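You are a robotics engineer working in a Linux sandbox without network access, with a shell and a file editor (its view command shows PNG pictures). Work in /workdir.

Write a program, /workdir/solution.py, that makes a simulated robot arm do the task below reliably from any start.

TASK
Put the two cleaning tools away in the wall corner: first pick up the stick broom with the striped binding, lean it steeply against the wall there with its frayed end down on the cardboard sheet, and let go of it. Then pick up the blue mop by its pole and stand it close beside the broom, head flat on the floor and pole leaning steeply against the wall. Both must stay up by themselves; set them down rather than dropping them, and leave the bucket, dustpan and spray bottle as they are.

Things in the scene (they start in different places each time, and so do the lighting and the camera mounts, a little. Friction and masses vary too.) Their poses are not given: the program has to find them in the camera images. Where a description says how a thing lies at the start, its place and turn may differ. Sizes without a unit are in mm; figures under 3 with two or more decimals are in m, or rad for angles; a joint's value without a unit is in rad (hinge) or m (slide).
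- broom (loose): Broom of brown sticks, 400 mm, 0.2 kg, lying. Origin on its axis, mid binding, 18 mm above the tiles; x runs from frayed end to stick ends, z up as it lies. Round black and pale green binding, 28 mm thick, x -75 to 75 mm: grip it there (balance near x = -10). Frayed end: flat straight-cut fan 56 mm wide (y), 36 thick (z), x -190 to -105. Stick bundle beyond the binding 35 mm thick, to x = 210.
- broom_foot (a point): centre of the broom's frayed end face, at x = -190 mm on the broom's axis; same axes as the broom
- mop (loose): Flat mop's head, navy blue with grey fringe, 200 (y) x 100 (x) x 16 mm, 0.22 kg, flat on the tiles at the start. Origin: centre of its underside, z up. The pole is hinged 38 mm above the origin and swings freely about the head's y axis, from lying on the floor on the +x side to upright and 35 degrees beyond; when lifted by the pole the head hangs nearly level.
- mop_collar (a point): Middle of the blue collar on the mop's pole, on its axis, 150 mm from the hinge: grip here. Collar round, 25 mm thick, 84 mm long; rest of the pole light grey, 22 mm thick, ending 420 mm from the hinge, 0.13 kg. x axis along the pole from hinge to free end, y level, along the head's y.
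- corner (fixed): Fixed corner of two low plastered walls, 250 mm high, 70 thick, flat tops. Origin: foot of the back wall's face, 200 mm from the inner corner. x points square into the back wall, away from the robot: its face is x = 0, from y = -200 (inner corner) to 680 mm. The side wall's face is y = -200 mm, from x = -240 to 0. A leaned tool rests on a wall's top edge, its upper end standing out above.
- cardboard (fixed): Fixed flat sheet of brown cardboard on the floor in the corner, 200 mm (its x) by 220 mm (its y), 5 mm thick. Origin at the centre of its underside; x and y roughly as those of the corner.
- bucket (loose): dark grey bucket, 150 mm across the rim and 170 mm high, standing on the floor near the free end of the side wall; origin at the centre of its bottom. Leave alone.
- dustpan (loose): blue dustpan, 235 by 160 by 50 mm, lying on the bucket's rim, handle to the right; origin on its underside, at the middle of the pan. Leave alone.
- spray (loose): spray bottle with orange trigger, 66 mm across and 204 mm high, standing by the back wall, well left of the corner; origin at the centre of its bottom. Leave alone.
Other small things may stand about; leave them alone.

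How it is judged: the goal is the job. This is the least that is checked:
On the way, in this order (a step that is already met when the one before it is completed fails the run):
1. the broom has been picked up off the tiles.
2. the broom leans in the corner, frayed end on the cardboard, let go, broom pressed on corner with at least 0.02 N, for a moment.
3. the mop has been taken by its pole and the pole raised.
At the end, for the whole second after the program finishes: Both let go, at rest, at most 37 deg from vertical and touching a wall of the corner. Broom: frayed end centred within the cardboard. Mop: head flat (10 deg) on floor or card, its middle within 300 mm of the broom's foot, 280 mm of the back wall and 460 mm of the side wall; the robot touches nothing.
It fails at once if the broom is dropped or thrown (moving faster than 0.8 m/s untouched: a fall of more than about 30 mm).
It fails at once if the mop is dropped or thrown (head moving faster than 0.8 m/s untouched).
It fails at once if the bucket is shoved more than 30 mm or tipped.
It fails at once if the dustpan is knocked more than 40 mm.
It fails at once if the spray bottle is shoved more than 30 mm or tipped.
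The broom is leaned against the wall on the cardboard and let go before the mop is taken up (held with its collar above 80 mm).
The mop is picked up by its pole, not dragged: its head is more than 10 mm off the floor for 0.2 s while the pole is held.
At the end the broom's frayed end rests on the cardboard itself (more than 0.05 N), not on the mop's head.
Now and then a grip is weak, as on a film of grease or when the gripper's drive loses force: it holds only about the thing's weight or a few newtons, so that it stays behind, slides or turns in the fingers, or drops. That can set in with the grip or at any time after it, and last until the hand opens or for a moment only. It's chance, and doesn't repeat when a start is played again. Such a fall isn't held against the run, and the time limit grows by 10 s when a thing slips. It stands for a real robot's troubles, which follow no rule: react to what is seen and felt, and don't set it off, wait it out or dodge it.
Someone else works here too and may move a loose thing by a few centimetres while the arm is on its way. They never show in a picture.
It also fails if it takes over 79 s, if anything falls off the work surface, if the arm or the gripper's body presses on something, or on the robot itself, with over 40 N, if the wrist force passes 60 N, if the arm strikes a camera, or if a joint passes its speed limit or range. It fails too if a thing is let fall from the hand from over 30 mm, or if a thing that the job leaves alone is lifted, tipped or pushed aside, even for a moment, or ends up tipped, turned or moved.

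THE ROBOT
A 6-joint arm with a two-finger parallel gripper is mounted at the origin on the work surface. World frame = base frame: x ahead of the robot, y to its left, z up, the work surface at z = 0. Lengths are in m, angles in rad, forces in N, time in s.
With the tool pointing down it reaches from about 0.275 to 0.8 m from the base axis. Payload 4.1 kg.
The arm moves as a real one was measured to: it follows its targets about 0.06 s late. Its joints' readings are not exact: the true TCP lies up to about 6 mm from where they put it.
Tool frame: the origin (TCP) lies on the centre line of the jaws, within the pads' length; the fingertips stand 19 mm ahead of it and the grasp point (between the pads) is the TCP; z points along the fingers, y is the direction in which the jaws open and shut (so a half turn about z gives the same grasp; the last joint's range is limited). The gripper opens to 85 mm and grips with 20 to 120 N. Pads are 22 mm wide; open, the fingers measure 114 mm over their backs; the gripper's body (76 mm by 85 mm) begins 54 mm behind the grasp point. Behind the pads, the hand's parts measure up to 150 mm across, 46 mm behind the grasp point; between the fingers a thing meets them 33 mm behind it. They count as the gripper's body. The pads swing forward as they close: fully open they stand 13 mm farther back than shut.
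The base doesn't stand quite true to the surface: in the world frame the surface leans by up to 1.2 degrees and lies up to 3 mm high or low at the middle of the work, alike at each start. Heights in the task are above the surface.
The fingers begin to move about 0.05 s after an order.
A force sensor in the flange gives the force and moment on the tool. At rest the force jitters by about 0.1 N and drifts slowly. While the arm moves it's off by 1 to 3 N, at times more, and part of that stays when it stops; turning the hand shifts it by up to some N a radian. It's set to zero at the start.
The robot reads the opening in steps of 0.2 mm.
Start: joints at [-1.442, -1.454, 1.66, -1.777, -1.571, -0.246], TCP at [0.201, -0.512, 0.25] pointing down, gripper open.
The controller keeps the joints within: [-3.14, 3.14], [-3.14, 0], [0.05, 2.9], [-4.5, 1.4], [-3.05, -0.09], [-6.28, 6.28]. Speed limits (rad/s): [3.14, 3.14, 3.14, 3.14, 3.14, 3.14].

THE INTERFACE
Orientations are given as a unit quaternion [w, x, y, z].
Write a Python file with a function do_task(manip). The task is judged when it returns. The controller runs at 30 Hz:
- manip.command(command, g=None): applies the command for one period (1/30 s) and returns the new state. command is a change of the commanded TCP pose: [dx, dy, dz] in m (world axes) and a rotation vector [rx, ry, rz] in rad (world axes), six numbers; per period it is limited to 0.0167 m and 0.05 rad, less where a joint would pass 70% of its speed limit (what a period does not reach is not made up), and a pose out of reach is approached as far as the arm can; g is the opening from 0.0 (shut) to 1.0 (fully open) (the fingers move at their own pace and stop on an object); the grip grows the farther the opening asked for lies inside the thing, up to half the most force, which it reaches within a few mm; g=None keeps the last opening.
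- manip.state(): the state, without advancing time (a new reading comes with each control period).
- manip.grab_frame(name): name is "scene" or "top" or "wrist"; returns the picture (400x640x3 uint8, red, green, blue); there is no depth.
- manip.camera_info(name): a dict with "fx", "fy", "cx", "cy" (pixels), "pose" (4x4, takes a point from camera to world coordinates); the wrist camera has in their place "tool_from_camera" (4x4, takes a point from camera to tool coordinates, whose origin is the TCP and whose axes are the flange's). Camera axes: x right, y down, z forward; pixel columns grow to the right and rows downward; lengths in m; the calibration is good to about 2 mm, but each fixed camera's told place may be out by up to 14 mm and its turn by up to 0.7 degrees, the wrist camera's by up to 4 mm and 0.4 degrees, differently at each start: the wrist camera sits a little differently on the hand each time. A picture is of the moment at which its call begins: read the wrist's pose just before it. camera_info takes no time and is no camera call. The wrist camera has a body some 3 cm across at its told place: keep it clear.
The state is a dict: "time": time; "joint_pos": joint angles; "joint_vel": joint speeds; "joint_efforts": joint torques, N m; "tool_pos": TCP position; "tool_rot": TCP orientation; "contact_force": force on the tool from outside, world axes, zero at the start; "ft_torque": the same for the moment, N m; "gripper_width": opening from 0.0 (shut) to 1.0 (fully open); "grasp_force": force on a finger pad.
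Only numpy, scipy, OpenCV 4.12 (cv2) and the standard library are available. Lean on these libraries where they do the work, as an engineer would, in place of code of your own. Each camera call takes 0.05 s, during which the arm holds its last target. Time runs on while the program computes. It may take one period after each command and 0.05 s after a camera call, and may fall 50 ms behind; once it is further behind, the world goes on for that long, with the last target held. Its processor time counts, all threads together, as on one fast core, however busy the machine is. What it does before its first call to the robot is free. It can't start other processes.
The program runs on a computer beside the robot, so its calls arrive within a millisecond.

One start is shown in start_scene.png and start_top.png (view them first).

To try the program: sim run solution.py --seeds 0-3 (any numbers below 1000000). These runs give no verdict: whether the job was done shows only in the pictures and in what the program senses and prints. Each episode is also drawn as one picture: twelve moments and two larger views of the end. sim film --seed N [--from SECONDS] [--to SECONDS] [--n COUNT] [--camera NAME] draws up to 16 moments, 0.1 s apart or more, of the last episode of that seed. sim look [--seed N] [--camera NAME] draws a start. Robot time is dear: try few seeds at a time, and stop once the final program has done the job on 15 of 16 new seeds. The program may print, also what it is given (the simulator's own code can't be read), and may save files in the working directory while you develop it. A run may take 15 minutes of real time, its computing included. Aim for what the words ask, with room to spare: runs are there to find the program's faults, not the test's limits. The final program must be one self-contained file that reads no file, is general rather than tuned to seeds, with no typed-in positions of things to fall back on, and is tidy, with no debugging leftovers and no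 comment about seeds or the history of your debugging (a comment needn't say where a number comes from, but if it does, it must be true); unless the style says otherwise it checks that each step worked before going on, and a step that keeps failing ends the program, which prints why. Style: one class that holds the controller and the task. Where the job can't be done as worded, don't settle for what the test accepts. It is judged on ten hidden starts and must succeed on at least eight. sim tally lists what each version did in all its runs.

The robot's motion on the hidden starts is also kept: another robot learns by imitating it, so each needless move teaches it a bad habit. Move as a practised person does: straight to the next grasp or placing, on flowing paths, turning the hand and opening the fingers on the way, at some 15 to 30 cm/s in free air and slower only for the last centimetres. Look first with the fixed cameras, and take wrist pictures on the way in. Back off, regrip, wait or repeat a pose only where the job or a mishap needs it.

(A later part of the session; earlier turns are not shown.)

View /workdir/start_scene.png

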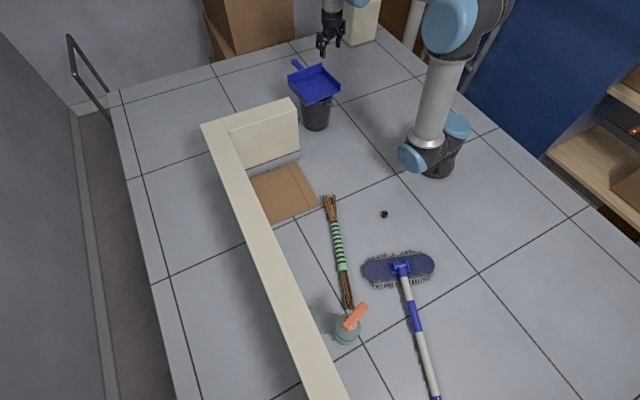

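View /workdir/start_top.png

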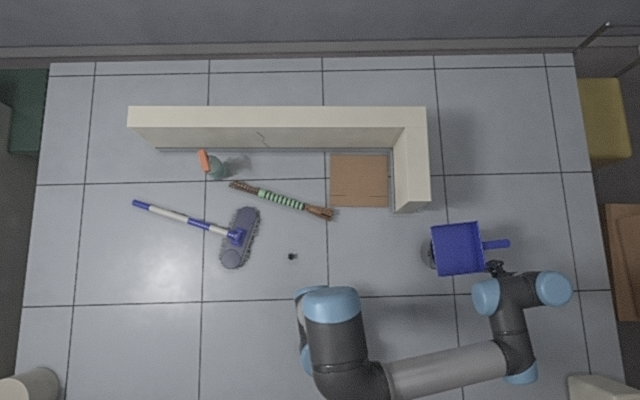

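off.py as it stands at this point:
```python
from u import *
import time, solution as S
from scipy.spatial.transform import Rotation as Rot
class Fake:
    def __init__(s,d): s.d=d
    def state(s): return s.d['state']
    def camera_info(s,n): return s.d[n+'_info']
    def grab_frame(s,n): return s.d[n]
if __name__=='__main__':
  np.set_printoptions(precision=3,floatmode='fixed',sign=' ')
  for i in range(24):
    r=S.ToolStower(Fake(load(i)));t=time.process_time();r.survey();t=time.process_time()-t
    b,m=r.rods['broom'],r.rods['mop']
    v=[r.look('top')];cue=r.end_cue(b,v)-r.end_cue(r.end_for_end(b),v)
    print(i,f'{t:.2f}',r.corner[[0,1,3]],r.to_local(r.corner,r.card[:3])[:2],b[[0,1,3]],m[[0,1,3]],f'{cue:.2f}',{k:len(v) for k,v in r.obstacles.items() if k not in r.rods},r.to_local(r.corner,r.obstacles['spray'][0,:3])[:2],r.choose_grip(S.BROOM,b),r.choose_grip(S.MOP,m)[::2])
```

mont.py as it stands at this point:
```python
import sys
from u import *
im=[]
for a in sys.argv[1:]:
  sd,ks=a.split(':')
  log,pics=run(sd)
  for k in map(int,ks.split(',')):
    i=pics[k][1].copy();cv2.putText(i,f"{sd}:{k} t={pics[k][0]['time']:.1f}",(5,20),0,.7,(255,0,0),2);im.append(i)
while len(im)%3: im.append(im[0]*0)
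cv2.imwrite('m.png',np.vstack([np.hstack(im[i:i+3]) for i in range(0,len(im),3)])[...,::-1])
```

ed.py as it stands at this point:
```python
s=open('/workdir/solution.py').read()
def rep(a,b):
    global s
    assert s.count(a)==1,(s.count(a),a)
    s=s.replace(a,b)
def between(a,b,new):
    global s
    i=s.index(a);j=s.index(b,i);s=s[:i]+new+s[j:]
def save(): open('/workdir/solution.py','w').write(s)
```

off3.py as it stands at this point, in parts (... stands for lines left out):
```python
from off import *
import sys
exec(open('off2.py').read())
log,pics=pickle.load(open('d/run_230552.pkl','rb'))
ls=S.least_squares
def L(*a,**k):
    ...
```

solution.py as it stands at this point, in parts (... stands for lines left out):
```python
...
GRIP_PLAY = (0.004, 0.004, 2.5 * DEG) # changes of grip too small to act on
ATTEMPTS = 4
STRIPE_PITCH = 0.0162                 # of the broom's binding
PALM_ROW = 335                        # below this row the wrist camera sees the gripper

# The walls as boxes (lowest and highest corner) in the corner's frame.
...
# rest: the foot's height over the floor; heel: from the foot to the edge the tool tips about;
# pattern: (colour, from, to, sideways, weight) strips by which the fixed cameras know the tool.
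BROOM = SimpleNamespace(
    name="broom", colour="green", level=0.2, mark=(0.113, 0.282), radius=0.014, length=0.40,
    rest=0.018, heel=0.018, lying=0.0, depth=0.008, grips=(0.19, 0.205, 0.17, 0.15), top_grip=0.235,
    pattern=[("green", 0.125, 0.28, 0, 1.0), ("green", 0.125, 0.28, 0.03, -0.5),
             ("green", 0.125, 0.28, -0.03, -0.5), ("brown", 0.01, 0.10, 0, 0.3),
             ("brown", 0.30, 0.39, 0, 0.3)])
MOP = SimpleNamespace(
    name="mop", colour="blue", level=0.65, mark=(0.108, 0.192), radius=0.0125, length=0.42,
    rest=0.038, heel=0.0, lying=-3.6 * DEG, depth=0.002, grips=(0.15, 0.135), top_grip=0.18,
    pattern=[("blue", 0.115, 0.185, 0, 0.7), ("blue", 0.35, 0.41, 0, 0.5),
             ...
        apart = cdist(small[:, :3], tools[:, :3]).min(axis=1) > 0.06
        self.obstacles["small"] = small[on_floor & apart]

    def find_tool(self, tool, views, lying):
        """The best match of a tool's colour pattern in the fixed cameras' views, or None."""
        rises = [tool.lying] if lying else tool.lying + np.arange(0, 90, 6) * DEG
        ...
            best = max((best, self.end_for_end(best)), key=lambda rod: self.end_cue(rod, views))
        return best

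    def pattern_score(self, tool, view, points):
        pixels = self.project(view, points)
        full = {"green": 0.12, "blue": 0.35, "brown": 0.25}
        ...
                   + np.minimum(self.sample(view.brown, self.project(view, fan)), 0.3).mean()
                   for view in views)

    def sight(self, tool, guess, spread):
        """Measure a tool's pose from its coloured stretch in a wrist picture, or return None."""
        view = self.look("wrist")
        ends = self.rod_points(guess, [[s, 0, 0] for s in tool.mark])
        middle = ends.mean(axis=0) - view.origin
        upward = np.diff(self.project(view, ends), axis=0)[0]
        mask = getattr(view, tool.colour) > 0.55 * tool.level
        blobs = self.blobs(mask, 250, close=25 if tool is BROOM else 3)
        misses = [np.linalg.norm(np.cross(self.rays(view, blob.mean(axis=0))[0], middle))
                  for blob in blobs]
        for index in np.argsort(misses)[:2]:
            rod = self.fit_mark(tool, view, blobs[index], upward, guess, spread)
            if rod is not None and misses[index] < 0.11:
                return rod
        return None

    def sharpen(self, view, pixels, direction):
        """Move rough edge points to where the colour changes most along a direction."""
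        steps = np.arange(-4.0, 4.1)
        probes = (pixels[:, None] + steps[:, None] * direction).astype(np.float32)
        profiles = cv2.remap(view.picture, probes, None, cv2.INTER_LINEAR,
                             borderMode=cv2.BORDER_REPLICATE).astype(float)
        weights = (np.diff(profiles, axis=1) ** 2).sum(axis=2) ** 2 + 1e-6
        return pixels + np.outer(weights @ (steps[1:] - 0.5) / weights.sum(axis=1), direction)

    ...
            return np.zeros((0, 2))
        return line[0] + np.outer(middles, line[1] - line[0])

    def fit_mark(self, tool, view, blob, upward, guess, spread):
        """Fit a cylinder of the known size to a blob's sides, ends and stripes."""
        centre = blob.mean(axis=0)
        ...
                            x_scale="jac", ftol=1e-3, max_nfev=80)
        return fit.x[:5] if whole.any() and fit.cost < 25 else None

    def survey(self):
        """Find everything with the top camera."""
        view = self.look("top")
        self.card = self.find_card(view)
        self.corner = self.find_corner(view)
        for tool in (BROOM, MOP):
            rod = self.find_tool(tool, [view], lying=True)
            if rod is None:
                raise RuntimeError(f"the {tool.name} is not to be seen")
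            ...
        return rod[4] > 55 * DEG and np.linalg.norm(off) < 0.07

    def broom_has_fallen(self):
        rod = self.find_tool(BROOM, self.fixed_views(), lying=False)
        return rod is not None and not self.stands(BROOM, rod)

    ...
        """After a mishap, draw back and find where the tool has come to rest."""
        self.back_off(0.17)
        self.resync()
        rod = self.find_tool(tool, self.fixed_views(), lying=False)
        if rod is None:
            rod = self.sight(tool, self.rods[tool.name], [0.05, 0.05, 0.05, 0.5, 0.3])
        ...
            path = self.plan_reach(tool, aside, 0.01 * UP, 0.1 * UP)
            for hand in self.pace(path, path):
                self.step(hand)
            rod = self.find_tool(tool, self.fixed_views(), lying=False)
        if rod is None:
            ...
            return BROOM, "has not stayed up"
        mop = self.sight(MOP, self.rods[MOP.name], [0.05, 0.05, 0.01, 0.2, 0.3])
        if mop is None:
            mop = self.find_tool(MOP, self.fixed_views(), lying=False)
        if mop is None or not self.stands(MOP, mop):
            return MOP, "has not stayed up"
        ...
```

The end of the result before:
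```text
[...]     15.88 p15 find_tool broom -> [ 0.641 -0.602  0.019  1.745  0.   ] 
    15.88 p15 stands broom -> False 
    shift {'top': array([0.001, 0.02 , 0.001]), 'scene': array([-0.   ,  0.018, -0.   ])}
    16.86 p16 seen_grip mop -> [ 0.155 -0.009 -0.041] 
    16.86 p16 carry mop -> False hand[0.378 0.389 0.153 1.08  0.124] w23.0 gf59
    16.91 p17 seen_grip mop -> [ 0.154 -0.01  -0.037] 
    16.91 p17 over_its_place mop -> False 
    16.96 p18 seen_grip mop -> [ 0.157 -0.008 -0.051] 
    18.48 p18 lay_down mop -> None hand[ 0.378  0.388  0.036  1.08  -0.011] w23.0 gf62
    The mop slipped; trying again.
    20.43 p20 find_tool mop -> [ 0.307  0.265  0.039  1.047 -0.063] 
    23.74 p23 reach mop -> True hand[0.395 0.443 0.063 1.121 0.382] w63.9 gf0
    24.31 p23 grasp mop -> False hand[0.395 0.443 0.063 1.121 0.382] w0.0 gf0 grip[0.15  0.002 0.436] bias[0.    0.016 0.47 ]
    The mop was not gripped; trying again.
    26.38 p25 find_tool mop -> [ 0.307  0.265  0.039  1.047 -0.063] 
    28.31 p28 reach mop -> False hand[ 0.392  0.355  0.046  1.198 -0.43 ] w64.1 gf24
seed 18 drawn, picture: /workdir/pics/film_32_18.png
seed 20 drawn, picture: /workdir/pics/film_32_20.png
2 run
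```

```bash
cd /workdir; cat > masks.py <<'E'
from off import *
import sys
im=[]
for a in sys.argv[1:]:
  sd,ks=a.split(':');log,pics=run(sd)
  for k in map(int,ks.split(',')):
    st,pic,info,n=pics[k];r=S.ToolStower(Fake({'state':st,n:pic,n+'_info':info}));v=r.look(n)
    m=np.dstack([v.blue*300,v.blue*0+(v.blue>.36)*120,v.green*1000]).clip(0,255).astype('u1')
    i=np.vstack([pic[150:400,230:390],m[150:400,230:390]]);i=cv2.resize(i,None,fx=1.5,fy=1.5);cv2.putText(i,f"{sd}:{k}",(5,20),0,.7,(255,0,0),2);im.append(i)
while len(im)%8: im.append(im[0]*0)
cv2.imwrite('m2.png',np.vstack([np.hstack(im[i:i+8]) for i in range(0,len(im),8)])[...,::-1])
E
python3 masks.py 18:24,27,28,30,37,41,43,49,53,56,62,67 20:12,13,16,22; python3 mont.py 18:25,26,31,32,44,45 20:14,15,19,20,21,23
```

View /workdir/m2.png

View /workdir/m.png

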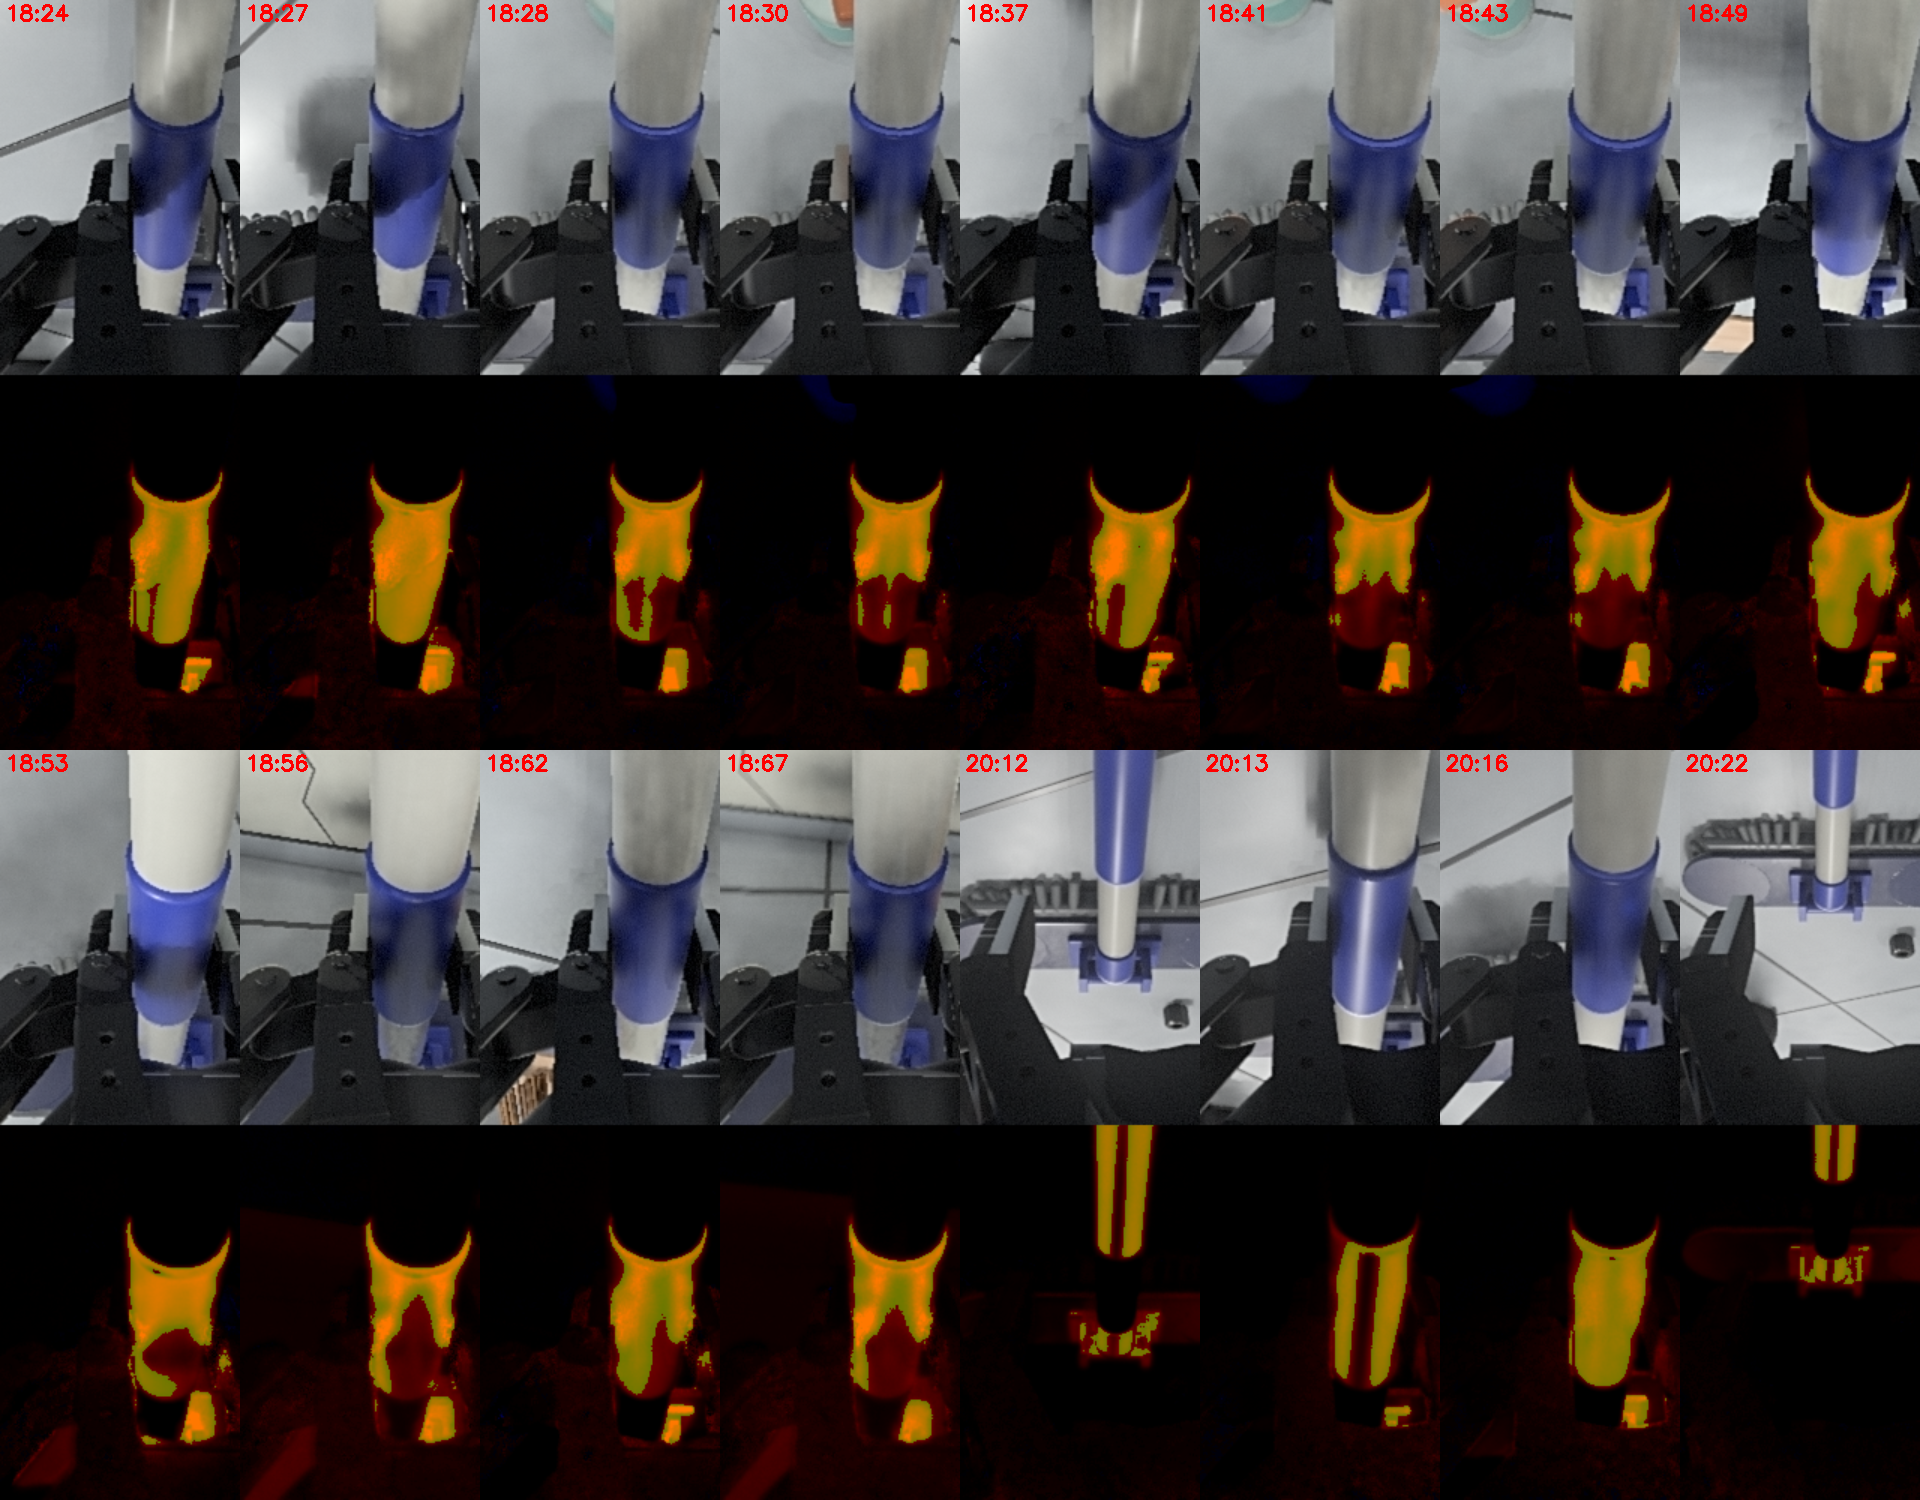

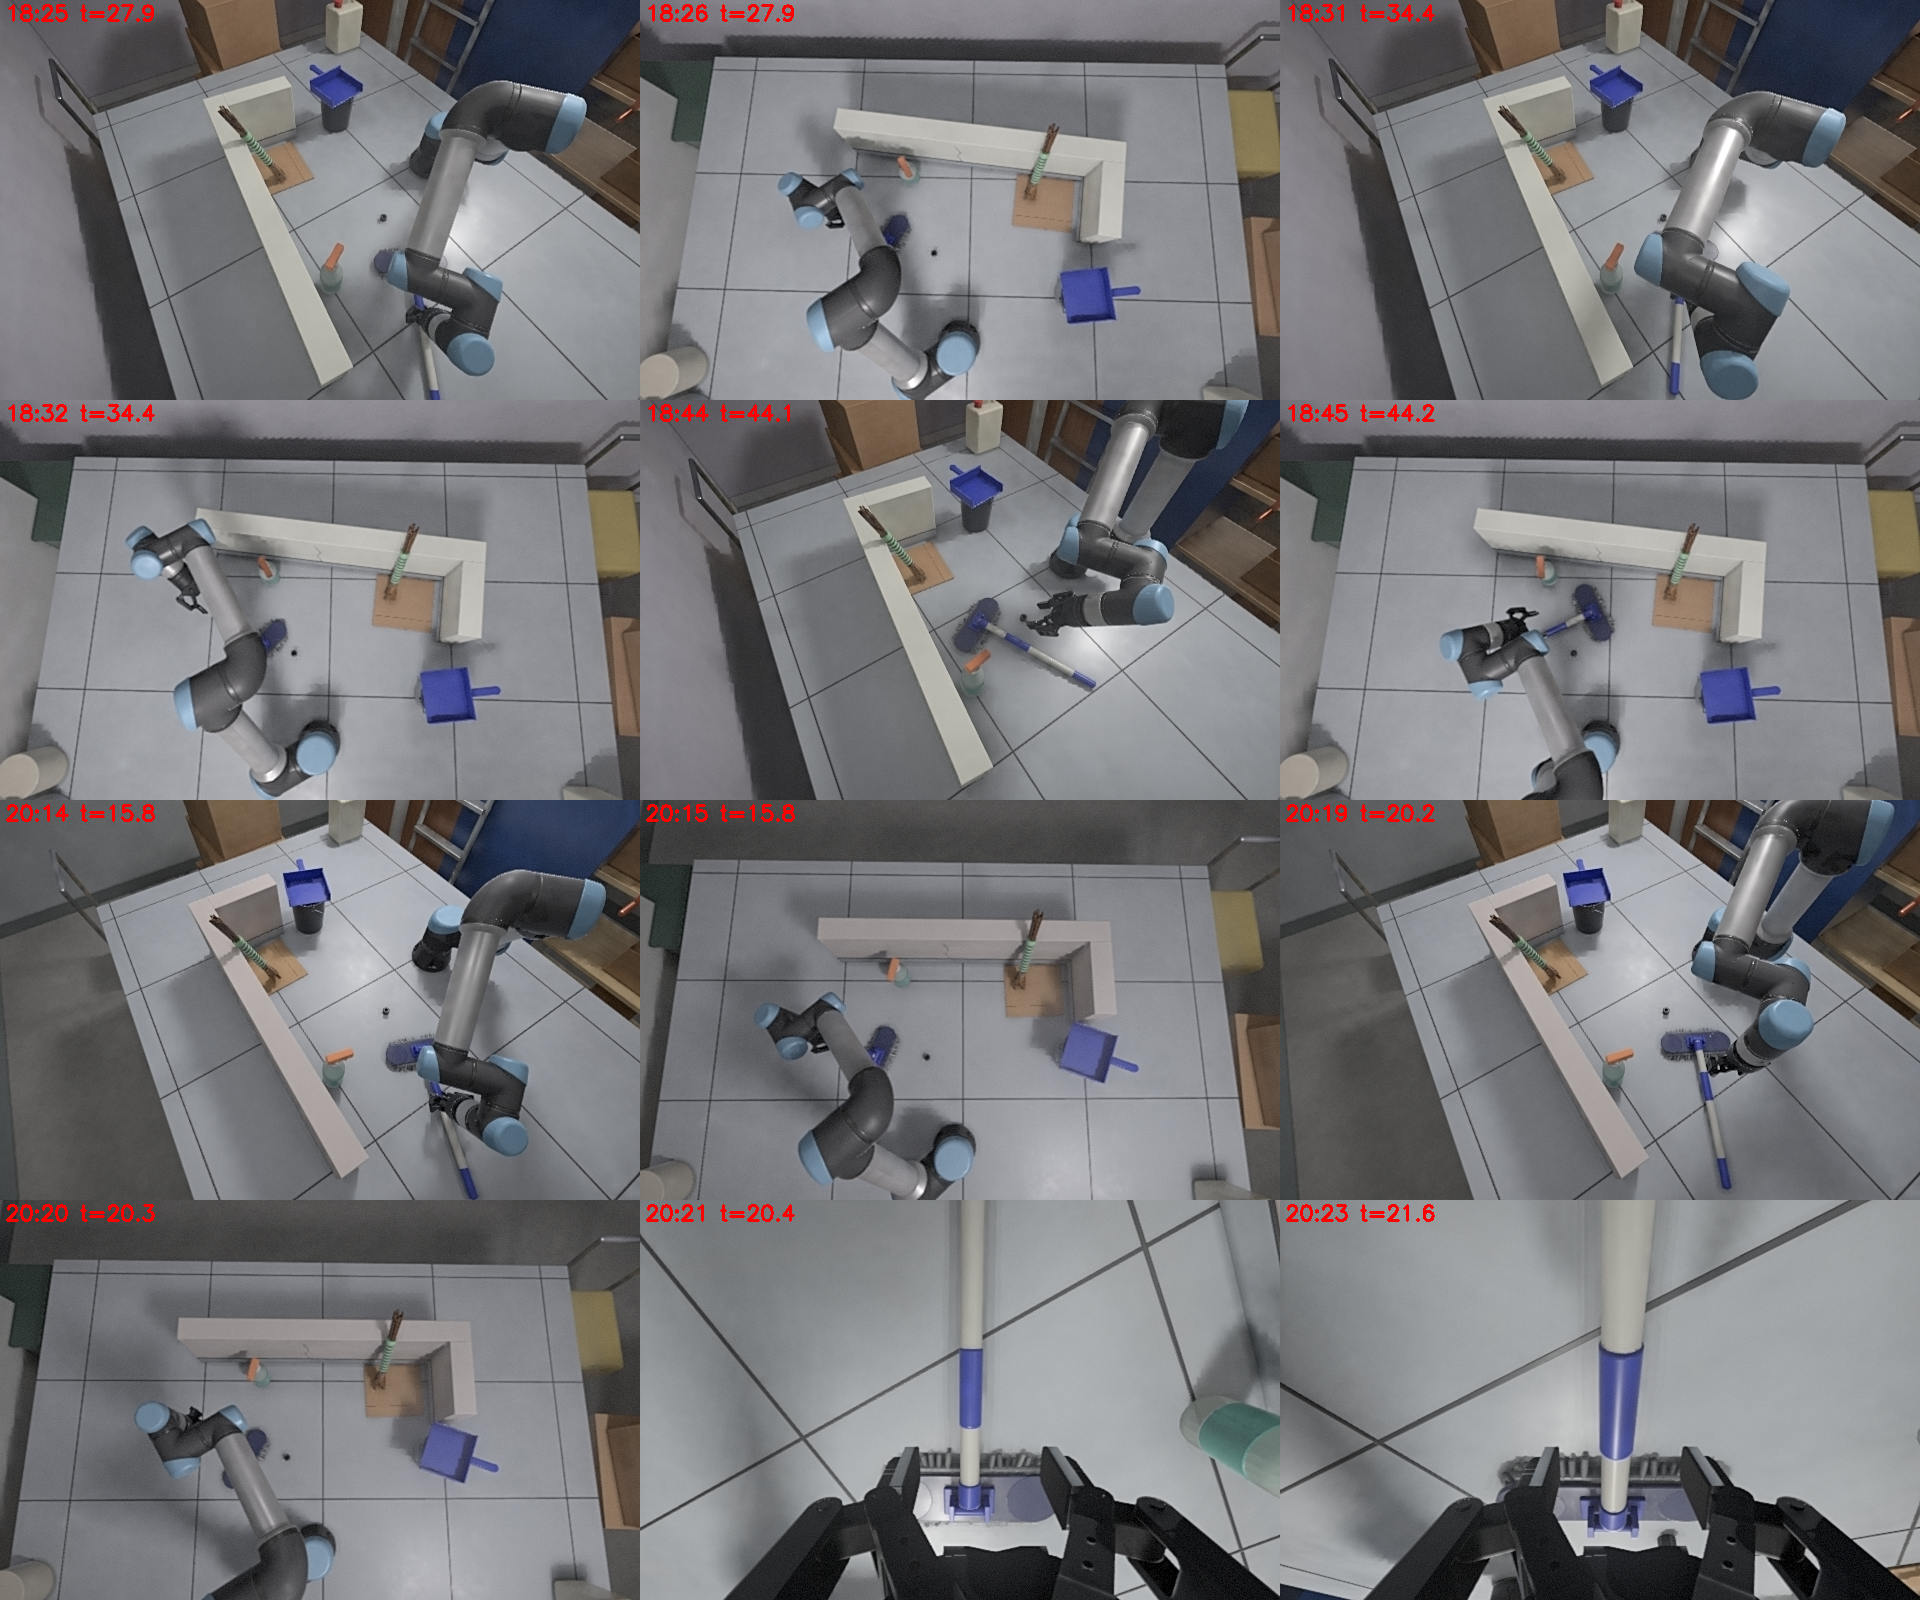

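```bash
cd /workdir; python3 - <<'E'
from ed import *
between("    def find_tool(","    def pattern_score(",'''    def find_tool(self, tool, views, last_known=None):
        """The best match of a tool's colour pattern in the fixed cameras' views, or None.

        Without a last known pose the tool is taken to lie flat.
        """
        rises = tool.lying + np.arange(0, 1 if last_known is None else 90, 6) * DEG
        turns = np.array(list(product(np.arange(-120, 240, 3) * DEG, rises)))
        matches = [self.match_blobs(tool, view, turns) for view in views]
        options = [match for in_view in matches for match in in_view]
        if len(views) == 2:
            for (first, first_score), (second, second_score) in product(*matches):
                apart = np.linalg.norm(first - second, axis=1)
                options.append(((first + second) / 2, first_score + second_score - (apart / 0.04) ** 2))
        best, best_score = None, 0.75
        for rods, scores in options:
            scores = scores - 0.15 * (rods[:, 4] - tool.lying)
            if last_known is not None:
                ends = [[0, 0, 0], [tool.length, 0, 0]]
                moved = self.rod_points(rods, ends) - self.rod_points(last_known, ends)
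                scores += 0.4 * (np.linalg.norm(moved, axis=2).max(axis=1) < 0.05)
            if scores.max() > best_score:
                best, best_score = rods[scores.argmax()], scores.max()
        if best is not None and tool is BROOM and best[4] < 10 * DEG:
            best = max((best, self.end_for_end(best)), key=lambda rod: self.end_cue(rod, views))
        return best

    def match_blobs(self, tool, view, turns):
        """(poses, scores) for each blob that may be the coloured stretch, the foot on the floor."""
        middle = np.mean(tool.mark) * self.frame(*turns.T)[:, :, 0]
        strips = np.array([[[s, side, 0] for s in np.linspace(start, end, 5)]
                           for _, start, end, side, _ in tool.pattern])
        matches = []
        for blob in self.blobs(getattr(view, tool.colour) > tool.faint, 25, close=5):
            ray = self.rays(view, blob.mean(axis=0))[0]
            reach = (self.corner[2] + tool.rest + middle[:, 2:] - view.origin[2]) / ray[2]
            rods = np.c_[view.origin + ray * reach - middle, turns]
            before_wall = self.to_local(self.corner, rods[:, :3] + middle)[:, 0] < 0.01
            possible = before_wall & (np.hypot(*(rods[:, :3] + middle)[:, :2].T) < 0.9)
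            if len(blob) < 700 and possible.any():
                points = self.rod_points(rods, strips.reshape(-1, 3)).reshape(-1, *strips.shape)
                matches.append((rods, self.pattern_score(tool, view, points) * possible))
        return matches

''')
rep('level=0.2,','faint=0.06, strong=0.11,')
rep('level=0.65,','faint=0.2, strong=0.36,')
rep("self.find_tool(tool, [view], lying=True)","self.find_tool(tool, [view])")
s2=__import__('ed').s
import ed
ed.s=ed.s.replace("self.find_tool(tool, self.fixed_views(), lying=False)","self.find_tool(tool, self.fixed_views(), self.rods[tool.name])").replace("self.find_tool(BROOM, self.fixed_views(), lying=False)","self.find_tool(BROOM, self.fixed_views(), self.rods[BROOM.name])").replace("self.find_tool(MOP, self.fixed_views(), lying=False)","self.find_tool(MOP, self.fixed_views(), self.rods[MOP.name])")
between("    def sight(","    def sharpen(",'''    def sight(self, tool, guess, spread):
        """Measure a tool's pose from its coloured stretch in a wrist picture, or return None."""
        view = self.look("wrist")
        ends = self.rod_points(guess, [[s, 0, 0] for s in tool.mark])
        middle = ends.mean(axis=0) - view.origin
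        upward = np.diff(self.project(view, ends), axis=0)[0]
        mask = getattr(view, tool.colour) > tool.strong
        blobs = self.blobs(mask, 250, close=45 if tool is BROOM else 11)
        misses = [np.linalg.norm(np.cross(self.rays(view, blob.mean(axis=0))[0], middle))
                  for blob in blobs]
        for index in np.argsort(misses)[:2]:
            edges = self.mark_edges(tool, view, blobs[index], upward / np.linalg.norm(upward))
            if edges is None or misses[index] > 0.11:
                continue
            rod = self.fit_rod(tool, view, edges, guess, guess, spread)
            if rod is not None and tool is MOP:
                edges.sides = np.r_[edges.sides, self.pole_edges(view, rod)]
                rod = self.fit_rod(tool, view, edges, rod, guess, spread)
            if rod is not None:
                return rod
        return None

''')
rep("def sharpen(self, view, pixels, direction):","def sharpen(self, view, pixels, direction, reach=4):")
rep("steps = np.arange(-4.0, 4.1)","steps = np.arange(-reach, reach + 1.0)")
between("    def fit_mark(","    def survey(",'''    def mark_edges(self, tool, view, blob, upward):
        """The two ends, the stripes and the side points (u, v, side, radius) of a coloured stretch."""
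        hull = cv2.convexHull(blob.astype(np.int32))[:, 0]
        centre, along = blob.mean(axis=0), upward
        spreads, directions = np.linalg.eigh(np.cov(blob.T))
        if spreads[1] > 5 * spreads[0]:
            along = directions[:, 1] * np.sign(directions[:, 1] @ upward)
        across = np.array([along[1], -along[0]])
        widths = (hull - centre) @ across
        centre = centre + (widths.min() + widths.max()) / 2 * across * (tool is MOP)
        if tool is BROOM:
            length, width = (blob - centre) @ along, (blob - centre) @ across
            span = np.r_[0, length[np.abs(width) < 3]]
        else:
            # Glare and shade wash the blue out, so follow what is left of it to the grey pole.
            steps = np.arange(-200.0, 201)
            lines = centre + steps[:, None, None] * along + np.outer([-0.15, 0.15], across) * np.ptp(widths)
            grey = steps[self.sample(view.blue, lines).max(axis=1) < 0.09]
            span = np.array([grey[grey < 0].max(initial=-200), grey[grey > 0].min(initial=200)])
        if np.ptp(span) < 20:
            return None
        tips = centre + np.outer([span.min(), span.max()], along)
        whole = self.sample(view.bright, tips + np.outer([-5, 5], along)) > 0
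        whole &= tips[:, 1] < PALM_ROW
        stripes = self.stripes(view, tips) if tool is BROOM else np.zeros((0, 2))
        if len(stripes) and whole.all():
            whole[0] = False              # the binding's lower end is often in the hand's shadow
        if tool is MOP:
            solid = cv2.fillConvexPoly(np.zeros_like(view.bright), hull, 1)
            blob = cv2.findNonZero(solid)[:, 0]
            length, width = (blob - centre) @ along, (blob - centre) @ across
        sides = []
        for station in span.min() + np.ptp(span) * np.linspace(*tool.smooth, 16):
            row = width[np.abs(length - station) < 1]
            for edge, sign in ((row.min(initial=0) - 0.5, -1), (row.max(initial=0) + 0.5, 1)):
                sides.append(np.r_[centre + station * along + edge * across, sign, tool.radius])
        sides = self.clear_sides(view, np.array(sides), across, 4)
        if min(np.sum(sides[:, 2] > 0), np.sum(sides[:, 2] < 0)) < 2 or not whole.any():
            return None
        return SimpleNamespace(tips=self.sharpen(view, tips, along), whole=whole, stripes=stripes,
                               sides=sides)

    def clear_sides(self, view, sides, across, reach):
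        """Sharpen side points and drop those that border on a finger or the picture's edge."""
        outside = sides[:, :2] + np.outer((reach + 2) * sides[:, 2], across)
        sides = np.c_[self.sharpen(view, sides[:, :2], across, reach), sides[:, 2:]]
        return sides[self.sample(view.bright, outside) > 60]

    def pole_edges(self, view, rod):
        """Side points of the grey pole above the collar, sought near where a pose puts them."""
        axis = self.frame(rod[3], rod[4])[:, 0]
        spine = self.rod_points(rod, [[s, 0, 0] for s in np.linspace(0.2, 0.27, 14)])
        side = np.cross(view.origin - rod[:3], axis)
        side *= POLE_RADIUS / np.linalg.norm(side)
        left, right = self.project(view, spine - side), self.project(view, spine + side)
        across = (right[0] - left[0]) / np.linalg.norm(right[0] - left[0])
        sides = np.c_[np.r_[left, right], np.repeat([-1, 1], len(spine)),
                      np.full(2 * len(spine), POLE_RADIUS)]
        return self.clear_sides(view, sides, across, 6)

    def fit_rod(self, tool, view, edges, start, guess, spread):
        """Fit a cylinder of the known size to the edges; None if they do not suit one."""
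        side_rays, (signs, radii) = self.rays(view, edges.sides[:, :2]), edges.sides[:, 2:].T
        spine_rays = self.rays(view, np.r_[edges.tips, edges.stripes])
        counted = STRIPE_PITCH * np.arange(len(edges.stripes))

        def misfit(unknowns):
            rod, blur, first_stripe = unknowns[:5], unknowns[5], unknowns[6]
            axis = self.frame(rod[3], rod[4])[:, 0]
            eye = view.origin - rod[:3]
            facing = eye - (eye @ axis) * axis
            distance = np.linalg.norm(facing)
            facing /= distance
            down, sideways = -side_rays @ facing, side_rays @ np.cross(facing, axis)
            aside = distance * sideways / np.hypot(down, sideways)
            side_error = (aside * signs - radii) * down / distance * view.focal[0] - blur
            slope = spine_rays @ axis / -(spine_rays @ facing)
            stations = eye @ axis + (distance - tool.radius) * slope
            return np.r_[np.arcsinh(side_error) / 2.5,
                         (stations[:2] - tool.mark) * edges.whole / 0.0007,
                         np.arcsinh((stations[2:] - first_stripe + counted) / 0.0003),
                         blur / 0.6, first_stripe - tool.mark[1], (rod - guess) / spread]

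        fit = least_squares(misfit, np.r_[start, 0, tool.mark[1] - 0.026], method="lm",
                            x_scale="jac", ftol=1e-3, max_nfev=80)
        return fit.x[:5] if fit.cost < 25 else None

''')
rep("PALM_ROW =","POLE_RADIUS = 0.011\nPALM_ROW =")
rep("radius=0.014,","smooth=(0.15, 0.72), radius=0.014,")
rep("radius=0.0125,","smooth=(0.2, 1.05), radius=0.0125,")
save()
E
cat > replay.py <<'E'
from off import *
import sys
ls=S.least_squares;info=[]
def L(*a,**k):
    o=ls(*a,**k);info.append('c%.0f/n%d/b%.1f'%(o.cost,o.nfev,o.x[min(5,len(o.x)-1)]));return o
S.least_squares=L
np.set_printoptions(precision=3,floatmode='fixed',sign=' ')
def setup(sd):
    log,pics=run(sd) if sd!='0' else pickle.load(open('d/run_230552.pkl','rb'))
    f=Fake({'state':pics[0][0]})
    def put(k):
        st,im,inf,n=pics[k];f.d.update({'state':st,n:im,n+'_info':inf});r.state=st;R=r.tool_rotation().as_matrix()
        r.hand=np.r_[st['tool_pos'],np.arctan2(R[0,1],-R[1,1]),np.arctan2(R[2,0],-R[2,2])]
    r=S.ToolStower(f);put(0);r.survey();put(1);r.register();return r,put,pics
if __name__=='__main__':
  for sd in sys.argv[1:]:
    r,put,pics=setup(sd);r.grip_bias=0;print('seed',sd)
    for k in range(2,len(pics)):
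        put(k);w=r.width();info.clear();t=time.process_time()
        if pics[k][3]=='wrist':
            if w<.04:
                tool=S.BROOM if w>.0245 else S.MOP;r.grip=np.array([tool.grips[0],tool.depth,.436]);o=r.seen_grip(tool);o=(tool.name,'grip',o)
            else:
                v=r.look('wrist');tool=S.BROOM if (v.green[:,250:400]>.11).sum()>(v.blue[:250,250:400]>.36).sum() else S.MOP
                g=np.r_[r.hand[:4],tool.lying];g[:3]=r.rod_points(g,[[-tool.grips[0],0,0]])[0];g[2]=tool.rest
                o=(tool.name,r.sight(tool,g,[.05,.05,.01,.5,.02]),r.sight(tool,g,[.05,.05,.015,.5,.3]))
        elif pics[k][3]=='top':
            hint=r.stand_pose(S.BROOM);hint[4]=S.LEAN_RISE;v=r.fixed_views()
            o=('fixed',r.find_tool(S.BROOM,v,r.rods['broom']),r.find_tool(S.BROOM,v,hint),hint,r.find_tool(S.MOP,v,r.rods['mop']))
        else: continue
        print(k,*o,*info,'%.0fms'%(1000*(time.process_time()-t)))
E
OMP_NUM_THREADS=1 python3 replay.py 0 18 20
```

```text
seed 0
2 broom [ 0.455 -0.168  0.019  1.480 -0.000] [ 0.455 -0.168  0.019  1.480 -0.002] c3/n19/b-0.2 c3/n21/b-0.1 47ms
3 broom [ 0.456 -0.169  0.020  1.479 -0.003] [ 0.456 -0.169  0.020  1.479 -0.004] c2/n14/b-0.2 c2/n15/b-0.2 40ms
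4 broom [ 0.456 -0.169  0.021  1.472 -0.003] [ 0.456 -0.169  0.021  1.473 -0.004] c4/n11/b-0.4 c4/n14/b-0.4 43ms
5 broom grip [ 0.179  0.004  0.435] c15/n9/b0.0 20ms
6 broom grip [ 0.179  0.004  0.432] c9/n13/b-0.1 21ms
7 broom grip [ 0.179  0.004  0.429] c13/n14/b-0.0 20ms
8 broom grip [ 0.179  0.004  0.433] c7/n13/b-0.1 19ms
9 broom grip [ 0.179  0.004  0.433] c5/n9/b-0.2 16ms
10 mop [ 0.328  0.312  0.045  1.346 -0.062] [ 0.328  0.312  0.048  1.349 -0.087] c4/n12/b-0.4 c4/n3/b-0.4 c4/n15/b-0.4 c4/n3/b-0.4 39ms
11 mop [ 0.328  0.313  0.045  1.343 -0.066] [ 0.328  0.311  0.047  1.343 -0.098] c3/n9/b-0.5 c3/n3/b-0.4 c2/n9/b-0.2 c3/n4/b-0.2 37ms
12 mop [ 0.329  0.314  0.044  1.343 -0.066] [ 0.329  0.313  0.045  1.342 -0.074] c3/n5/b-0.6 c3/n4/b-0.4 c2/n6/b-0.1 c3/n4/b-0.3 34ms
13 mop grip [ 0.149  0.002  0.440] c1/n5/b0.1 c1/n4/b0.0 15ms
14 mop grip [ 0.147 -0.003  0.351] c4/n9/b0.0 c7/n4/b0.0 18ms
15 mop grip [ 0.149  0.002  0.446] c2/n5/b0.0 c3/n5/b-0.1 17ms
16 mop grip [ 0.149  0.003  0.440] c1/n5/b0.1 c1/n5/b0.0 16ms
17 mop grip [ 0.149  0.002  0.440] c1/n5/b0.1 c2/n5/b-0.0 16ms
seed 18
2 broom [ 0.454 -0.099  0.015  1.285 -0.002] [ 0.454 -0.102  0.017  1.290 -0.074] c5/n10/b-0.1 c5/n9/b0.1 28ms
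3 broom [ 0.462 -0.101  0.022  1.336 -0.002] [ 0.462 -0.102  0.022  1.336 -0.009] c3/n12/b-0.3 c3/n11/b-0.2 29ms
4 broom [ 0.462 -0.101  0.022  1.336  0.003] [ 0.462 -0.101  0.022  1.335  0.004] c4/n17/b-0.3 c4/n17/b-0.3 39ms
5 broom grip [ 0.150  0.007  0.524] c5/n21/b0.0 22ms
6 broom grip [ 0.148  0.007  0.517] c6/n18/b-0.1 21ms
7 broom grip [ 0.151  0.007  0.527] c4/n18/b0.0 20ms
8 broom grip [ 0.109  0.007  0.522] c5/n18/b-0.1 22ms
9 broom grip [ 0.108  0.007  0.519] c4/n17/b-0.2 20ms
10 broom grip [ 0.112  0.007  0.520] c6/n15/b-0.2 20ms
12 fixed [ 0.490 -0.296  0.020  1.466 -0.000] [ 0.490 -0.296  0.020  1.466 -0.000] [ 0.528 -0.247  0.012 -0.114  1.222] [ 0.369  0.270  0.040  1.047 -0.063] c85/n7/b-0.1 c9/n8/b-0.1 122ms
13 broom [ 0.459 -0.286  0.026  1.451 -0.004] [ 0.460 -0.287  0.026  1.451 -0.009] c4/n10/b-0.3 c3/n12/b-0.3 34ms
14 broom [ 0.459 -0.287  0.025  1.449 -0.010] [ 0.460 -0.288  0.026  1.454 -0.015] c5/n15/b-0.6 c5/n13/b-0.6 42ms
15 broom [ 0.462 -0.287  0.027  1.459 -0.012] [ 0.462 -0.287  0.027  1.460 -0.014] c5/n11/b-0.4 c4/n12/b-0.4 35ms
16 broom grip [ 0.189  0.008  0.517] c8/n10/b0.0 17ms
17 broom grip [ 0.189  0.008  0.519] c8/n9/b-0.2 16ms
18 broom grip [ 0.189  0.008  0.518] c8/n10/b-0.2 16ms
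19 broom grip [ 0.188  0.007  0.530] c9/n8/b-0.2 15ms
20 broom grip [ 0.189  0.007  0.519] c7/n8/b-0.2 15ms
21 mop [ 0.342  0.280  0.045  1.037 -0.062] [ 0.342  0.280  0.047  1.040 -0.080] c4/n12/b-0.5 c4/n3/b-0.4 c4/n15/b-0.4 c4/n4/b-0.4 41ms
22 mop [ 0.342  0.280  0.044  1.034 -0.065] [ 0.342  0.279  0.045  1.034 -0.092] c3/n10/b-0.4 c3/n3/b-0.4 c2/n10/b-0.2 c3/n4/b-0.2 38ms
23 mop [ 0.344  0.281  0.044  1.033 -0.061] [ 0.344  0.282  0.044  1.034 -0.058] c3/n4/b-0.5 c4/n3/b-0.3 c2/n5/b-0.1 c4/n4/b-0.3 32ms
24 mop grip [ 0.149  0.001  0.441] c2/n5/b0.1 c3/n5/b-0.1 16ms
26 fixed [ 0.533 -0.234  0.020 -0.419  1.152] [ 0.533 -0.234  0.020 -0.419  1.152] [ 0.528 -0.247  0.012 -0.114  1.222] [ 0.365  0.245  0.040  1.047 -0.063] 78ms
27 mop grip [ 0.150 -0.004  0.313] c4/n9/b0.0 c7/n4/b0.0 17ms
28 mop grip [ 0.151  0.002  0.436] c3/n7/b0.0 c6/n7/b0.0 18ms
29 mop grip [ 0.149  0.001  0.450] c4/n4/b0.0 c6/n7/b0.0 16ms
30 mop grip [ 0.151  0.002  0.440] c3/n5/b0.0 c6/n6/b0.0 16ms
32 fixed [ 0.533 -0.234  0.020 -0.419  1.152] [ 0.533 -0.234  0.020 -0.419  1.152] [ 0.528 -0.247  0.012 -0.114  1.222] [ 0.731  0.589  0.040  3.927 -0.063] 84ms
33 mop [ 0.330  0.226  0.047  0.825 -0.067] [ 0.326  0.222  0.048  0.824 -0.125] c3/n4/b-0.4 c3/n3/b-0.4 c2/n5/b-0.1 c2/n3/b-0.1 31ms
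34 mop [ 0.330  0.226  0.046  0.825 -0.067] [ 0.326  0.222  0.047  0.823 -0.121] c3/n4/b-0.4 c3/n3/b-0.4 c2/n5/b-0.1 c2/n3/b-0.1 30ms
35 mop [ 0.330  0.224  0.044  0.828 -0.066] [ 0.329  0.223  0.045  0.827 -0.086] c3/n4/b-0.4 c3/n3/b-0.3 c2/n4/b-0.1 c3/n4/b-0.2 32ms
36 mop [ 0.330  0.225  0.044  0.826 -0.066] [ 0.329  0.223  0.045  0.823 -0.082] c1/n4/b-0.4 c2/n4/b-0.4 c0/n4/b-0.0 c1/n4/b-0.2 33ms
37 mop grip [ 0.147 -0.002  0.476] c3/n10/b0.1 c7/n6/b0.1 20ms
39 fixed [ 0.533 -0.235  0.020 -0.419  1.152] [ 0.533 -0.235  0.020 -0.419  1.152] [ 0.528 -0.247  0.012 -0.114  1.222] [ 0.731  0.589  0.040  3.927 -0.063] 78ms
40 mop grip [ 0.141 -0.005  0.499] c3/n8/b0.1 c5/n6/b0.1 17ms
41 mop grip [ 0.147 -0.002  0.481] c10/n7/b0.0 c13/n7/b0.1 18ms
42 mop grip [ 0.143 -0.004  0.494] c9/n7/b0.0 c12/n9/b0.1 20ms
43 mop grip [ 0.147 -0.002  0.486] c9/n6/b0.0 c13/n4/b0.1 15ms
45 fixed [ 0.533 -0.235  0.020 -0.419  1.152] [ 0.533 -0.235  0.020 -0.419  1.152] [ 0.528 -0.247  0.012 -0.114  1.222] [ 0.481  0.030  0.040  2.042 -0.063] 101ms
46 mop [ 0.461  0.040  0.044  2.048 -0.066] [ 0.463  0.036  0.047  2.049 -0.142] c3/n12/b-0.5 c3/n3/b-0.5 c2/n12/b-0.2 c2/n3/b-0.2 39ms
47 mop [ 0.462  0.040  0.043  2.050 -0.067] [ 0.463  0.038  0.045  2.049 -0.105] c3/n8/b-0.5 c3/n3/b-0.5 c2/n9/b-0.1 c3/n4/b-0.2 36ms
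48 mop [ 0.462  0.041  0.043  2.046 -0.068] [ 0.462  0.040  0.044  2.045 -0.078] c2/n4/b-0.6 c3/n4/b-0.5 c0/n5/b-0.0 c2/n8/b-0.3 35ms
49 mop grip [ 0.147 -0.003  0.478] c2/n10/b0.1 c6/n7/b0.1 20ms
51 fixed [ 0.533 -0.235  0.020 -0.419  1.152] [ 0.533 -0.235  0.020 -0.419  1.152] [ 0.528 -0.247  0.012 -0.114  1.222] [ 0.481  0.014  0.040  1.990 -0.063] 103ms
52 mop grip [ 0.149 -0.002  0.485] c2/n12/b0.0 c6/n5/b0.1 21ms
53 mop grip [ 0.143 -0.008  0.434] c2/n9/b0.0 c3/n5/b0.0 19ms
54 mop grip [ 0.139 -0.000  0.608] c4/n15/b-0.0 c6/n5/b-0.0 21ms
55 mop grip [ 0.139  0.000  0.633] c4/n16/b-0.0 c7/n5/b-0.0 21ms
56 mop grip [ 0.139 -0.000  0.614] c3/n9/b-0.0 c6/n5/b-0.0 17ms
58 fixed [ 0.532 -0.235  0.020 -0.419  1.152] [ 0.532 -0.235  0.020 -0.419  1.152] [ 0.528 -0.247  0.012 -0.114  1.222] [ 0.534 -0.068  0.040  2.147 -0.063] 94ms
59 mop [ 0.517 -0.055  0.046  2.185 -0.066] [ 0.518 -0.057  0.047  2.184 -0.107] c3/n7/b-0.5 c3/n4/b-0.4 c2/n10/b-0.2 c3/n4/b-0.2 37ms
60 mop [ 0.517 -0.055  0.043  2.184 -0.067] [ 0.518 -0.057  0.044  2.181 -0.099] c3/n4/b-0.5 c3/n3/b-0.5 c2/n5/b-0.2 c3/n4/b-0.2 32ms
61 mop [ 0.518 -0.054  0.043  2.185 -0.068] [ 0.518 -0.055  0.043  2.184 -0.077] c1/n4/b-0.5 c2/n3/b-0.4 c0/n5/b-0.0 c1/n5/b-0.3 32ms
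62 mop grip [ 0.146 -0.002  0.472] c3/n11/b0.1 c6/n5/b0.0 18ms
64 fixed [ 0.533 -0.235  0.020 -0.419  1.152] [ 0.533 -0.235  0.020 -0.419  1.152] [ 0.528 -0.247  0.012 -0.114  1.222] [ 0.542 -0.082  0.040  2.147 -0.063] 93ms
65 mop grip [ 0.146 -0.002  0.489] c2/n10/b0.1 c6/n6/b-0.0 20ms
66 mop grip [ 0.144 -0.003  0.487] c2/n9/b0.1 c7/n5/b-0.1 19ms
67 mop grip [ 0.144 -0.003  0.481] c3/n7/b-0.0 c7/n5/b-0.1 17ms
68 mop grip [ 0.142  0.003  0.615] c6/n9/b-0.0 c9/n5/b-0.0 18ms
69 mop grip [ 0.143  0.003  0.603] c6/n8/b-0.0 c9/n6/b-0.0 18ms
seed 20
2 broom [ 0.491 -0.039  0.014  1.695 -0.002] [ 0.491 -0.043  0.015  1.698 -0.084] c4/n16/b-0.2 c4/n13/b0.0 39ms
3 broom [ 0.491 -0.037  0.020  1.691  0.003] [ 0.491 -0.036  0.020  1.692  0.007] c5/n12/b-0.3 c5/n9/b-0.3 33ms
4 broom [ 0.496 -0.036  0.022  1.709 -0.006] [ 0.496 -0.037  0.022  1.709 -0.007] c5/n15/b-0.4 c5/n12/b-0.4 39ms
5 broom grip [ 0.193  0.013  0.565] c5/n9/b-0.0 18ms
6 broom grip [ 0.166  0.007  0.526] c4/n17/b-0.2 19ms
7 broom grip [ 0.153  0.008  0.518] c6/n17/b-0.3 20ms
8 broom grip [ 0.163  0.008  0.495] c10/n17/b0.0 22ms
9 broom grip [ 0.174  0.008  0.496] c4/n14/b-0.2 19ms
10 mop [ 0.307  0.285  0.045  1.192 -0.063] [ 0.308  0.285  0.048  1.196 -0.098] c4/n12/b-0.5 c4/n3/b-0.5 c3/n12/b-0.4 c3/n3/b-0.4 38ms
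11 mop [ 0.309  0.286  0.045  1.194 -0.067] [ 0.308  0.284  0.048  1.192 -0.120] c3/n10/b-0.4 c3/n3/b-0.5 c2/n10/b-0.2 c2/n3/b-0.2 37ms
12 mop [ 0.310  0.286  0.044  1.195 -0.073] [ 0.308  0.283  0.046  1.189 -0.112] c3/n4/b-0.4 c5/n4/b-0.4 c2/n4/b-0.1 c4/n5/b-0.0 33ms
13 mop grip [ 0.162  0.012  0.369] c3/n5/b0.0 c6/n5/b-0.0 15ms
15 fixed [ 0.565 -0.217  0.019 -0.314  1.152] [ 0.565 -0.217  0.019 -0.314  1.152] [ 0.579 -0.239  0.011  0.006  1.222] [ 0.307  0.278  0.039  1.204 -0.063] c198/n5/b0.0 c12/n6/b0.0 90ms
16 mop grip [ 0.150  0.004  0.448] c1/n6/b0.1 c2/n4/b0.1 16ms
17 mop grip [ 0.150  0.004  0.449] c1/n8/b0.1 c3/n7/b0.1 18ms
18 mop grip [ 0.150  0.003  0.450] c1/n6/b0.1 c5/n16/b0.1 23ms
20 fixed [ 0.583 -0.220  0.019 -0.314  1.257] [ 0.583 -0.220  0.019 -0.314  1.257] [ 0.579 -0.239  0.011  0.006  1.222] [ 0.307  0.265  0.039  1.047 -0.063] 83ms
21 mop [ 0.303  0.253  0.041  1.070 -0.065] [ 0.302  0.252  0.046  1.068 -0.119] c3/n4/b-0.2 c4/n4/b-0.4 c3/n4/b-0.2 c4/n4/b-0.3 32ms
22 mop [ 0.303  0.256  0.045  1.066 -0.069] [ 0.300  0.252  0.048  1.061 -0.140] c2/n4/b-0.4 c4/n4/b-0.5 c2/n4/b-0.1 c3/n5/b-0.0 33ms
23 mop [ 0.304  0.255  0.044  1.071 -0.070] [ 0.303  0.254  0.045  1.068 -0.095] c3/n4/b-0.3 c4/n3/b-0.3 c2/n4/b-0.1 c4/n4/b-0.1 31ms
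25 fixed [ 0.605 -0.256  0.019  0.524  1.361] [ 0.565 -0.218  0.019 -0.314  1.152] [ 0.579 -0.239  0.011  0.006  1.222] [ 0.569  0.722  0.039 -2.094 -0.063] 92ms
26 mop [ 0.303  0.252  0.044  1.076 -0.062] [ 0.303  0.252  0.045  1.075 -0.067] c3/n6/b-0.3 c4/n3/b-0.4 c3/n6/b-0.3 c4/n4/b-0.4 32ms
27 mop [ 0.303  0.256  0.045  1.065 -0.069] [ 0.300  0.252  0.049  1.060 -0.149] c2/n4/b-0.4 c3/n4/b-0.5 c2/n4/b-0.1 c3/n5/b-0.0 32ms
28 mop [ 0.304  0.256  0.044  1.066 -0.077] [ 0.301  0.252  0.046  1.061 -0.117] c4/n4/b-0.4 c5/n5/b-0.4 c3/n4/b-0.0 c4/n5/b0.1 32ms
```

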